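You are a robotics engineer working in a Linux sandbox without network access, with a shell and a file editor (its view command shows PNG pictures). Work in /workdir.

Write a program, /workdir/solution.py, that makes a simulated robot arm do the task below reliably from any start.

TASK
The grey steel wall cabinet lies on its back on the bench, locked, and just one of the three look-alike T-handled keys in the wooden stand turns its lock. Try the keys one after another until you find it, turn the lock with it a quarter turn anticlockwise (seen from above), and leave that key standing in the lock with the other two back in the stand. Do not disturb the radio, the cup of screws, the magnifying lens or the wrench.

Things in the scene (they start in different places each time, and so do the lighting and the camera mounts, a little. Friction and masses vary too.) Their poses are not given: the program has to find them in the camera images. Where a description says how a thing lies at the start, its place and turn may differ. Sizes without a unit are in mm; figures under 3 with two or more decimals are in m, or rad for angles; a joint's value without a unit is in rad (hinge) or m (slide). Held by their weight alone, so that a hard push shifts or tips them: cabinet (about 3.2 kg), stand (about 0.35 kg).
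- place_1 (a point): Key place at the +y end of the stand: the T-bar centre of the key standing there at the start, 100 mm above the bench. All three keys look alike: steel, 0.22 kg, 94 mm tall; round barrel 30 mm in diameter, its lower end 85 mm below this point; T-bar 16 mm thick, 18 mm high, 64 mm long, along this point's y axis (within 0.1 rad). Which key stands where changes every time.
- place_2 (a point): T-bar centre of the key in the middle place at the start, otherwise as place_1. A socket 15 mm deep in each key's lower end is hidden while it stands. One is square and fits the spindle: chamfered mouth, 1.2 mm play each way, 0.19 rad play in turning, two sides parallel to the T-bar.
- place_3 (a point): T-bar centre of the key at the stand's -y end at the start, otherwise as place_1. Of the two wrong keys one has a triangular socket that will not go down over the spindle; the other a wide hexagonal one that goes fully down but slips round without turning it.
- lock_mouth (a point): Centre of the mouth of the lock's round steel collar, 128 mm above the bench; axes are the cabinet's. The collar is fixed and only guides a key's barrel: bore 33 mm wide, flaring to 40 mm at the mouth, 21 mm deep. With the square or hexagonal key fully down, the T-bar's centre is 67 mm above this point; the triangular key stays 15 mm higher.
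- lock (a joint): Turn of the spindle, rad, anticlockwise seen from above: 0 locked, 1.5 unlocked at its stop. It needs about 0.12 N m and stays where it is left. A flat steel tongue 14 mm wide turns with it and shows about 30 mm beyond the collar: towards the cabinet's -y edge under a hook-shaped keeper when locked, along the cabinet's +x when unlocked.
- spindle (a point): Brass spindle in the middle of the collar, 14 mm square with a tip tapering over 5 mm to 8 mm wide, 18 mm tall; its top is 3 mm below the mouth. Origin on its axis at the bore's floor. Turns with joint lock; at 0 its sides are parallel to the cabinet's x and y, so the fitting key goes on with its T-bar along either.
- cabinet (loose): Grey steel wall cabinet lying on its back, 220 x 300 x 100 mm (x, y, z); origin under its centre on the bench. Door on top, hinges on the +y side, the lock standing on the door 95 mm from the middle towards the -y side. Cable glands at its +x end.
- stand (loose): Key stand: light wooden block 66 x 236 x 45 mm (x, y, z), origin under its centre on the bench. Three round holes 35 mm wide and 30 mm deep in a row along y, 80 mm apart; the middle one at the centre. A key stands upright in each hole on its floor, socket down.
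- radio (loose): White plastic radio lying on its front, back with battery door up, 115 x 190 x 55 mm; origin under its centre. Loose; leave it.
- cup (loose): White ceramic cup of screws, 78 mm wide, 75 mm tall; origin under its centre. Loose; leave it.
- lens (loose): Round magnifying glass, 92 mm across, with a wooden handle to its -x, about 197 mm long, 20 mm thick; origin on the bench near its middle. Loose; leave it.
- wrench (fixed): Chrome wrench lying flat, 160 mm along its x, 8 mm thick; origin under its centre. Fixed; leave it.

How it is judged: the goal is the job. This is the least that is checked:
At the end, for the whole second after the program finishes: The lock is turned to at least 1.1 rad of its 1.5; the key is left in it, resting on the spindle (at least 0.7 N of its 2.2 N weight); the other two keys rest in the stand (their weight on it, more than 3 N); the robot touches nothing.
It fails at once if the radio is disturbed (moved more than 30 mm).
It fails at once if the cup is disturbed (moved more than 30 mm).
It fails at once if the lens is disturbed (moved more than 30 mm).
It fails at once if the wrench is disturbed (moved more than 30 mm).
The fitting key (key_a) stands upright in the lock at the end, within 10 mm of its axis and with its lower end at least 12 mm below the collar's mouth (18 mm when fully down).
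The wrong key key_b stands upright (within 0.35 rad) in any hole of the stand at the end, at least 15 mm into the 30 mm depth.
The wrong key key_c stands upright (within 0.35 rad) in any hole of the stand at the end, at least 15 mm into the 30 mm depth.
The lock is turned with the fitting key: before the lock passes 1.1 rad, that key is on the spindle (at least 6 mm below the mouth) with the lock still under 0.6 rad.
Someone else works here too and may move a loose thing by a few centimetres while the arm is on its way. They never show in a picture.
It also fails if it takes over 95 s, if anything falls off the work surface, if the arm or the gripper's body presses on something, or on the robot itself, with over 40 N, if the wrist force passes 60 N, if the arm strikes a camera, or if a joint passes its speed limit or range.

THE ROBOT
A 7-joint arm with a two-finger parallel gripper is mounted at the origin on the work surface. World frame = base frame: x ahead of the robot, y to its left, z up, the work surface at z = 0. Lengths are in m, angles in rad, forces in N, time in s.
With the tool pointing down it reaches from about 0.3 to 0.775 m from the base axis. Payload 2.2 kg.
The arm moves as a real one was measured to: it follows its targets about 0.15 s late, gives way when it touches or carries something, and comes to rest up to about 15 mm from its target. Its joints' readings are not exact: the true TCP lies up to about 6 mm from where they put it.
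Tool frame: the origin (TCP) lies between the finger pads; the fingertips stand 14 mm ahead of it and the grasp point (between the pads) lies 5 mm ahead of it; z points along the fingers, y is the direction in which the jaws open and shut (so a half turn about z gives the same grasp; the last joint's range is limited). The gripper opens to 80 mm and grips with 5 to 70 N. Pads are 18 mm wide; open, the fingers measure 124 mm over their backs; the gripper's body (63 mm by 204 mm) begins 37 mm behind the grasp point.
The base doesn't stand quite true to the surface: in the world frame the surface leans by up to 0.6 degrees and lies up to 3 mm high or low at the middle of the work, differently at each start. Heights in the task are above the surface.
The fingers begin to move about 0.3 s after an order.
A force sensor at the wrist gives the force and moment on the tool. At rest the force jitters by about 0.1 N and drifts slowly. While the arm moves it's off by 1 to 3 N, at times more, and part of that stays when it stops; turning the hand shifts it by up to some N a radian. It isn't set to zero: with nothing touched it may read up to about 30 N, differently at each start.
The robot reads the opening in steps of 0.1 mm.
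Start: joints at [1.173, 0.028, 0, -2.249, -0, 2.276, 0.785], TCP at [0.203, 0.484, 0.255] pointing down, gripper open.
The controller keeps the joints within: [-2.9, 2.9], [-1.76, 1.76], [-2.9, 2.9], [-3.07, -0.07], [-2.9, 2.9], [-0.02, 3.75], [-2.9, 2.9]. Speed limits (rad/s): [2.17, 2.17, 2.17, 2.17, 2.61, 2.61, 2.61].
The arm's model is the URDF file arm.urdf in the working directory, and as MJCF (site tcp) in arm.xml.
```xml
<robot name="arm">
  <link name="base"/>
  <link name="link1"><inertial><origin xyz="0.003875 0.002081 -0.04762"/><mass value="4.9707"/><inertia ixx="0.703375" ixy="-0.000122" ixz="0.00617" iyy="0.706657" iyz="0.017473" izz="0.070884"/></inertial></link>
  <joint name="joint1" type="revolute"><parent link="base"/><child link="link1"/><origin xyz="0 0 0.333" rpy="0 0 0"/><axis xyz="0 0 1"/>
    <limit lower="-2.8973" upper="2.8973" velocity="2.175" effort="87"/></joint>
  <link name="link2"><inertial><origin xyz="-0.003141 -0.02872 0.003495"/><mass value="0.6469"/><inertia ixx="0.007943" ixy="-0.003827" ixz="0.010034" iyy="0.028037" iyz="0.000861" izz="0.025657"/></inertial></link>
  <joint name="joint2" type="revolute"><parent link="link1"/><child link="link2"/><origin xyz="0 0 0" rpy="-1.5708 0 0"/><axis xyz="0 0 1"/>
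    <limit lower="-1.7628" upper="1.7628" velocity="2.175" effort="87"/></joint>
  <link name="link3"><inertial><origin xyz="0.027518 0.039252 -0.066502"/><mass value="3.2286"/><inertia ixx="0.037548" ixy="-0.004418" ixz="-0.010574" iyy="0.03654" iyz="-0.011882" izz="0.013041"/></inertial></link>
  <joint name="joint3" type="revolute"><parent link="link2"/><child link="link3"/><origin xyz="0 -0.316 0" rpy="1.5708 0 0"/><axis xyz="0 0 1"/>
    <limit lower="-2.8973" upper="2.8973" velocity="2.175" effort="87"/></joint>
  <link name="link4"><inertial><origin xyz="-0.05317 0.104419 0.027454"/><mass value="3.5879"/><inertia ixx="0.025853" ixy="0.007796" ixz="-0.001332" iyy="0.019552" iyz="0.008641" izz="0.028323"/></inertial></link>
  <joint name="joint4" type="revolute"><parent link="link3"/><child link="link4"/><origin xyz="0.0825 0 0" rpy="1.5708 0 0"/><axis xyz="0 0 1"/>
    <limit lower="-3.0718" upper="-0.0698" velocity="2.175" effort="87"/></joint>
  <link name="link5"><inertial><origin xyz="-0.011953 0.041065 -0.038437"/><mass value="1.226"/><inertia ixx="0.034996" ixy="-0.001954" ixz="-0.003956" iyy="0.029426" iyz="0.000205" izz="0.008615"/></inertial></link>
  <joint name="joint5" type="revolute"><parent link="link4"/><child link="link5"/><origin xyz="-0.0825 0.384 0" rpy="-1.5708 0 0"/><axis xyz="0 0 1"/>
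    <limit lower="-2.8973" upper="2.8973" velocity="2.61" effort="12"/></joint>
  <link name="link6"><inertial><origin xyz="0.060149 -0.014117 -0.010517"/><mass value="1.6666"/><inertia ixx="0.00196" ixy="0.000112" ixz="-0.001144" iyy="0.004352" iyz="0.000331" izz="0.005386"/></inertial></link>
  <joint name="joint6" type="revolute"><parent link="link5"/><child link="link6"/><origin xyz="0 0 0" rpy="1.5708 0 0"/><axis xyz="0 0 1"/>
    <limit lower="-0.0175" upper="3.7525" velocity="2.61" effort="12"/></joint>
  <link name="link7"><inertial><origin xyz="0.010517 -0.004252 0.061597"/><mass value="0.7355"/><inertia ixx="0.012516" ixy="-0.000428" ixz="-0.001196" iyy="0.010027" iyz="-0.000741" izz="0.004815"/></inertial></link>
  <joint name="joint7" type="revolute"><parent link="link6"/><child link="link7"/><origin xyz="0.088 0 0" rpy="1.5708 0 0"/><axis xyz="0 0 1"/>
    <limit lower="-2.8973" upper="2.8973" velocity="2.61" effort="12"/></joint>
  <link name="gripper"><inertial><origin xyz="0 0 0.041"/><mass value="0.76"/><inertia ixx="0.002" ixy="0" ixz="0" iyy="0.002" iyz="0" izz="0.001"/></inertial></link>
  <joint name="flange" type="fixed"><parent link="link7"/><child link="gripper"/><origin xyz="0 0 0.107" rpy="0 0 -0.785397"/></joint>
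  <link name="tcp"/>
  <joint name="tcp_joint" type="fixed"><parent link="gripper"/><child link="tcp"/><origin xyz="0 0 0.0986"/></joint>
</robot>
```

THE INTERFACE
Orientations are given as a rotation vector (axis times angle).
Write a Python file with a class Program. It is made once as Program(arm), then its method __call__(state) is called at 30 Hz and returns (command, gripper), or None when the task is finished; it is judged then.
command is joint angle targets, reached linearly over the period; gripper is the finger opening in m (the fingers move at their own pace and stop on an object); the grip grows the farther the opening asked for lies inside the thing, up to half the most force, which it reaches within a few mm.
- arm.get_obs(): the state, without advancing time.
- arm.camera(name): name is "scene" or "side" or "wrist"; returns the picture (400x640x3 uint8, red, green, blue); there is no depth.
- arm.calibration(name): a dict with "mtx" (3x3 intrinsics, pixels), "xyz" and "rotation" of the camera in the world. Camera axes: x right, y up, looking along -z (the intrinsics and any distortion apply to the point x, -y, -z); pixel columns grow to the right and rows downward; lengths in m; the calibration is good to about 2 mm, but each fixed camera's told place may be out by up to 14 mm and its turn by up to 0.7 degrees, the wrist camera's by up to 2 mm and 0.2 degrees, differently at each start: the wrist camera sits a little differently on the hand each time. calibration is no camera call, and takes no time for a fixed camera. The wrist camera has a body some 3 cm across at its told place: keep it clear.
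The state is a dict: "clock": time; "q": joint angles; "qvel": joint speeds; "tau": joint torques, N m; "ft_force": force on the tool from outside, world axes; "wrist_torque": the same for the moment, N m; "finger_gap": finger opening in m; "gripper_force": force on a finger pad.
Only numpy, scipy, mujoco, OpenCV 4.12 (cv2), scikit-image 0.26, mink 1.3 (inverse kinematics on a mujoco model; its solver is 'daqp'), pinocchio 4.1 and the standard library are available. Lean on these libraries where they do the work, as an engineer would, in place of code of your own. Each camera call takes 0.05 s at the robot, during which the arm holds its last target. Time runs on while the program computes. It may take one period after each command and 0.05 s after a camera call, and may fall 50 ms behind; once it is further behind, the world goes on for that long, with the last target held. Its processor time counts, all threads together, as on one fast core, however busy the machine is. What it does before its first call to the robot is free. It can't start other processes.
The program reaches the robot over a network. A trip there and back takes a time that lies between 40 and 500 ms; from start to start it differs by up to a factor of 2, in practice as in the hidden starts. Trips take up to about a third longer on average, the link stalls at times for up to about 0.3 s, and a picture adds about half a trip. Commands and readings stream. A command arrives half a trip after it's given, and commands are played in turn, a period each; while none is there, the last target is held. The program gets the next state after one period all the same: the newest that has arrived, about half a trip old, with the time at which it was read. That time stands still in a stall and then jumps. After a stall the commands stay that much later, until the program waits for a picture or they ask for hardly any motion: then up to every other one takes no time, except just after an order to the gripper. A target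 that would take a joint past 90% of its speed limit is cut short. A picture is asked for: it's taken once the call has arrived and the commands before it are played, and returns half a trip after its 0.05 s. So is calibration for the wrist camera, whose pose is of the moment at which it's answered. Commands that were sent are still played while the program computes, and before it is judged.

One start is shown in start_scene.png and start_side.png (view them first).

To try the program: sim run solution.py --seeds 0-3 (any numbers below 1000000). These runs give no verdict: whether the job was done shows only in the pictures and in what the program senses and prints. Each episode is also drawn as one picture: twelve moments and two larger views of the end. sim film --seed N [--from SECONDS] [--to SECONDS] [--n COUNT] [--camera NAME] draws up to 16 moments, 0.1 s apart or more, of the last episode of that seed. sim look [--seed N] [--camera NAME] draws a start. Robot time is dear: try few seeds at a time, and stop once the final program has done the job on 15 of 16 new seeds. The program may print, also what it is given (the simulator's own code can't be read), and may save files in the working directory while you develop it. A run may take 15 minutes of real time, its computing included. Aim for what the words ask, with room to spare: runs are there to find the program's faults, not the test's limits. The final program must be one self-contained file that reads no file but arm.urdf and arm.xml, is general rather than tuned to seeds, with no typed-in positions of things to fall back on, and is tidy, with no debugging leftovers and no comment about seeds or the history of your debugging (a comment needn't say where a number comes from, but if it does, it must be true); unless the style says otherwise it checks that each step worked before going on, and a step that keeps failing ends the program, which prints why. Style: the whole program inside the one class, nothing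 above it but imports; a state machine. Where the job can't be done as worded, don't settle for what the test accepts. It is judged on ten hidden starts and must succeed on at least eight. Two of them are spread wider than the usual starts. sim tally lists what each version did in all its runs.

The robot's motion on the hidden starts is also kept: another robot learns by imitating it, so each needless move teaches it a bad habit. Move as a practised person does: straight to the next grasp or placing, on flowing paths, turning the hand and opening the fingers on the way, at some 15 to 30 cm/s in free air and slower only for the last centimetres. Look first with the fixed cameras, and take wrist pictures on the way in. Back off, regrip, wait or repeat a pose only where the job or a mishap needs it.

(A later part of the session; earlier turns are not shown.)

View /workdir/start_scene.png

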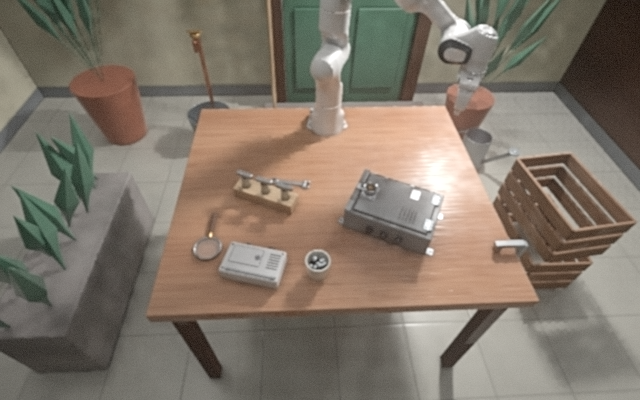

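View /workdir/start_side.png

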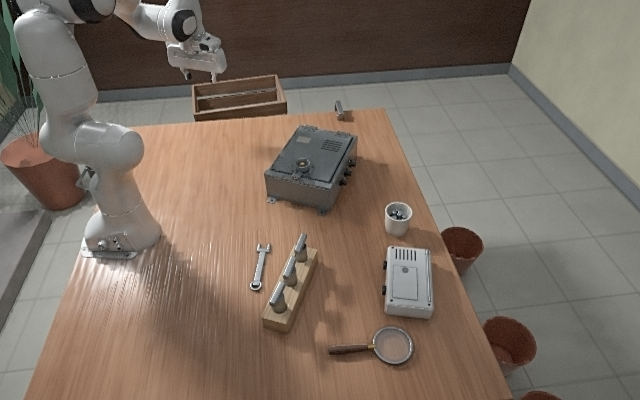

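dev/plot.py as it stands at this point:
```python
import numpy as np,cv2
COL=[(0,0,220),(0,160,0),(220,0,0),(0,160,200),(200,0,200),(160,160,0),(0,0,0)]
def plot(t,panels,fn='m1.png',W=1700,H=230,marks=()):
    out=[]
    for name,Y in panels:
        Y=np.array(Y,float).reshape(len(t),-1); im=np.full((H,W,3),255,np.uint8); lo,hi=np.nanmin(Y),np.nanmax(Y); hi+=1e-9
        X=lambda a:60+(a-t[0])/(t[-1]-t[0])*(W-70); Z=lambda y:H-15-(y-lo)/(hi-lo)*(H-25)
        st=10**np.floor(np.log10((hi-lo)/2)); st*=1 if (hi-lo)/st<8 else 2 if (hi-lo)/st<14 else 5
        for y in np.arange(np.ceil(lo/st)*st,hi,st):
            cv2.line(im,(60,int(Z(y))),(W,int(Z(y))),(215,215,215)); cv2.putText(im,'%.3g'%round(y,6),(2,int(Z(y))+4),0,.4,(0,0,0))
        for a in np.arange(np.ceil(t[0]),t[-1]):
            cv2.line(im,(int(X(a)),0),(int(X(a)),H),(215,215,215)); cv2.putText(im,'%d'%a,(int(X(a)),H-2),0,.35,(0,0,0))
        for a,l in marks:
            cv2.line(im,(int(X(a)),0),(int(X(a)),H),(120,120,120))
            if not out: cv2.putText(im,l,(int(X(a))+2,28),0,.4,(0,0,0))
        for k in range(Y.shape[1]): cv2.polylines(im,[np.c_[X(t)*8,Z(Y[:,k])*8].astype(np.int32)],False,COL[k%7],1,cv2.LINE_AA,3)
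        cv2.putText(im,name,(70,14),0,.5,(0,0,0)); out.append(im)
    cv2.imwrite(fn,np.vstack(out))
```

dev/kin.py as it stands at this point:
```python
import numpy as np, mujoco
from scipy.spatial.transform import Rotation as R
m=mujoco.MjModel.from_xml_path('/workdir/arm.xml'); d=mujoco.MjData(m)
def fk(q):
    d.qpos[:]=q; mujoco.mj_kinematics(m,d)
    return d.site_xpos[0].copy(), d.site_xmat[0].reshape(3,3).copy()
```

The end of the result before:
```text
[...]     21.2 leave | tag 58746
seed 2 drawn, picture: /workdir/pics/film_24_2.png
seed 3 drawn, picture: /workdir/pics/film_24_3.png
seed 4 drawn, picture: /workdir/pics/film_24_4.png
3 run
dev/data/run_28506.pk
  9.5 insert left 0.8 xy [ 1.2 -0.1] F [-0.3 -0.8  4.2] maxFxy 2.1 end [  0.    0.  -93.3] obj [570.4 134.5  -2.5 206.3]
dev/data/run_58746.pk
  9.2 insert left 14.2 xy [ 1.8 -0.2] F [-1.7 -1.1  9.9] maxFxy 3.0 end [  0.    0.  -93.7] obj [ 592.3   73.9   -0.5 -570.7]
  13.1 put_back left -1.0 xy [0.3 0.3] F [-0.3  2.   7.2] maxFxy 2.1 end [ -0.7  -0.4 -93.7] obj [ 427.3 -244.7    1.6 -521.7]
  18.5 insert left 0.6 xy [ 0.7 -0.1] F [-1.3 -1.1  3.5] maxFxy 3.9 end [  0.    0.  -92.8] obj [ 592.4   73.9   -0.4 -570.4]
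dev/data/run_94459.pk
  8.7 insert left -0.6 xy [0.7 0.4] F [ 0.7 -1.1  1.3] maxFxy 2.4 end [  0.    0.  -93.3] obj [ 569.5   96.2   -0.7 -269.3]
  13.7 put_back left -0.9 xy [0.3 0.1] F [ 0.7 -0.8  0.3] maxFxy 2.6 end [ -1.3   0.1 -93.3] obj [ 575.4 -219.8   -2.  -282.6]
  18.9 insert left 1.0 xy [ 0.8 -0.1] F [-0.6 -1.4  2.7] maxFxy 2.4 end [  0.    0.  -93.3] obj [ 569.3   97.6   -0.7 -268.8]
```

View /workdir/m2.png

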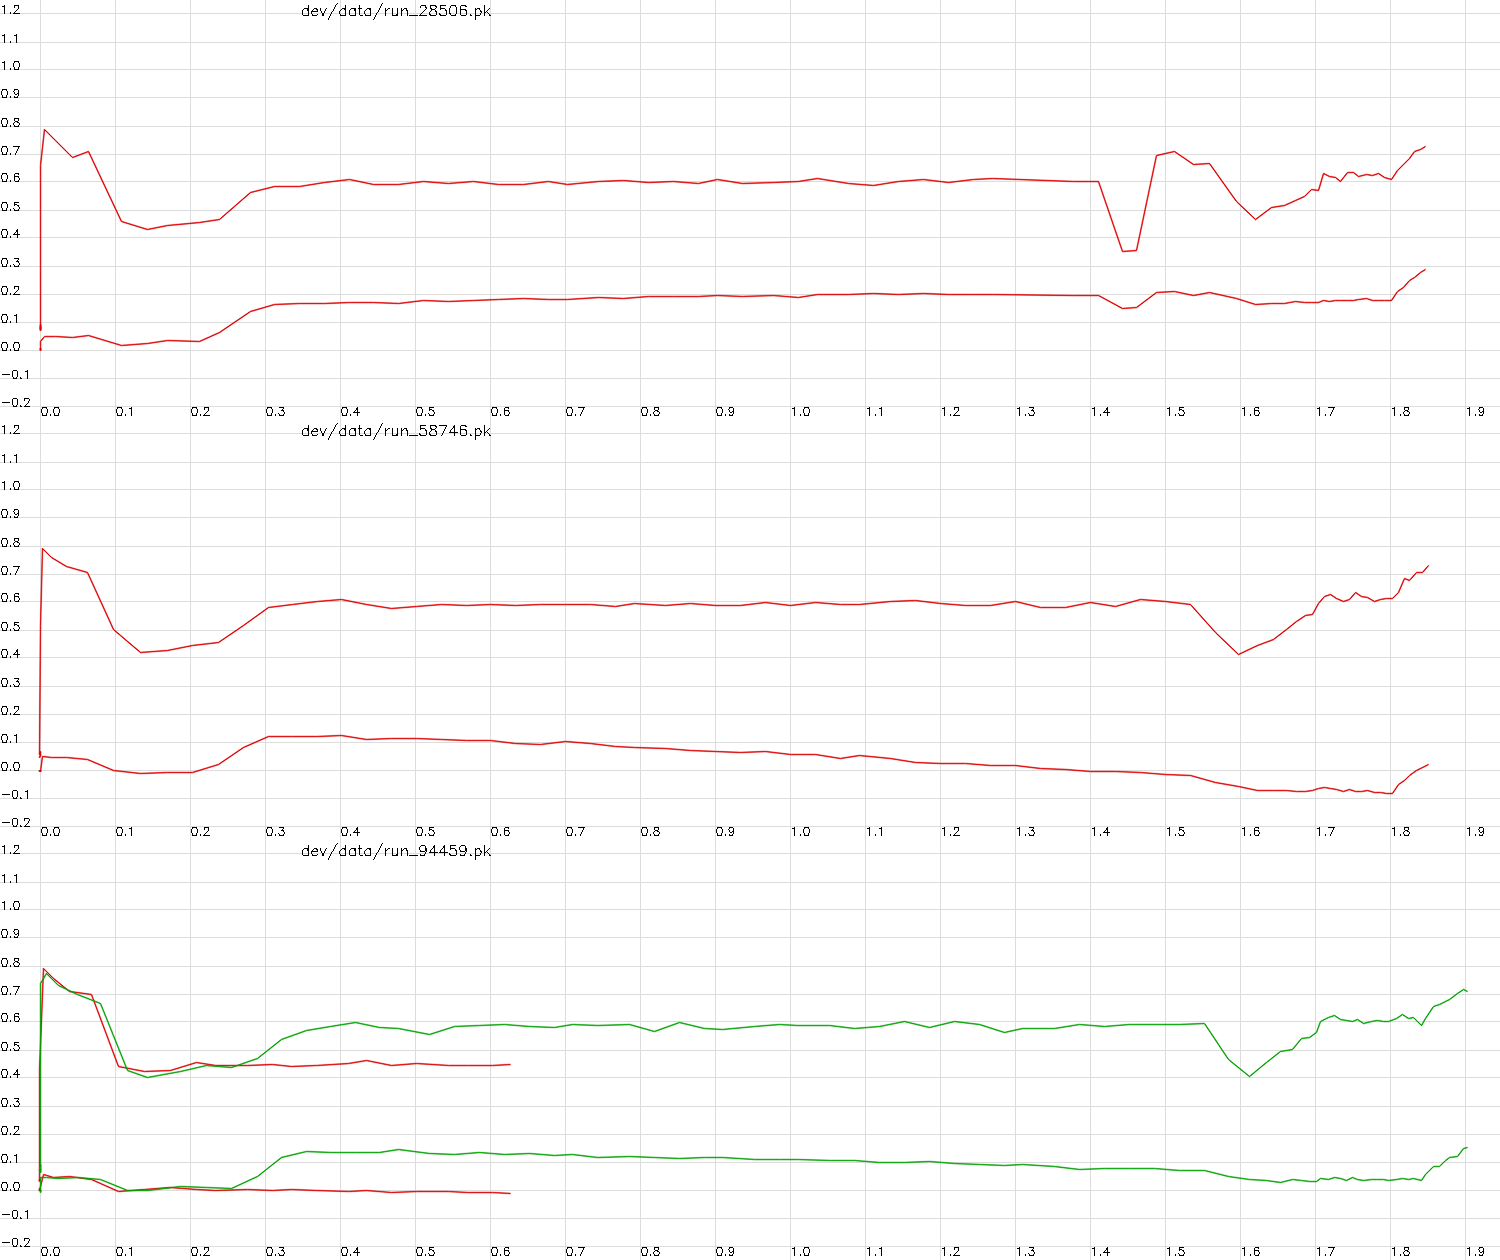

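View /workdir/pics/film_24_4.png

```bash
cd /workdir; cat > dev/pv.py <<'E'
import sys,pickle;from plot import *;from kin import *
L=pickle.load(open(sys.argv[1],'rb'))['log'][1:]
g=lambda k:np.array([l[k] for l in L]); t=g('clock');V=[]
for l in L:
    d.qpos[:]=l['q'];mujoco.mj_forward(m,d);J=np.zeros((6,7));mujoco.mj_jacSite(m,d,J[:3],J[3:],0);V.append(J@l['qvel'])
V=np.array(V);mk=[(b['clock'],b['label']) for a,b in zip(L,L[1:]) if a['label']!=b['label']]
plot(t,[('speed',np.linalg.norm(V[:,:3],axis=1)),('v',V[:,:3]),('w',V[:,3:]),('z',g('pose')[:,2]),('cmd',g('cmd')-g('cmd').mean(0)),('F',np.clip(g('ft_force')-g('ft_force')[0],-15,15)),('gap',g('finger_gap'))],marks=mk)
E
python dev/pv.py dev/data/run_94459.pk
```

View /workdir/m1.png

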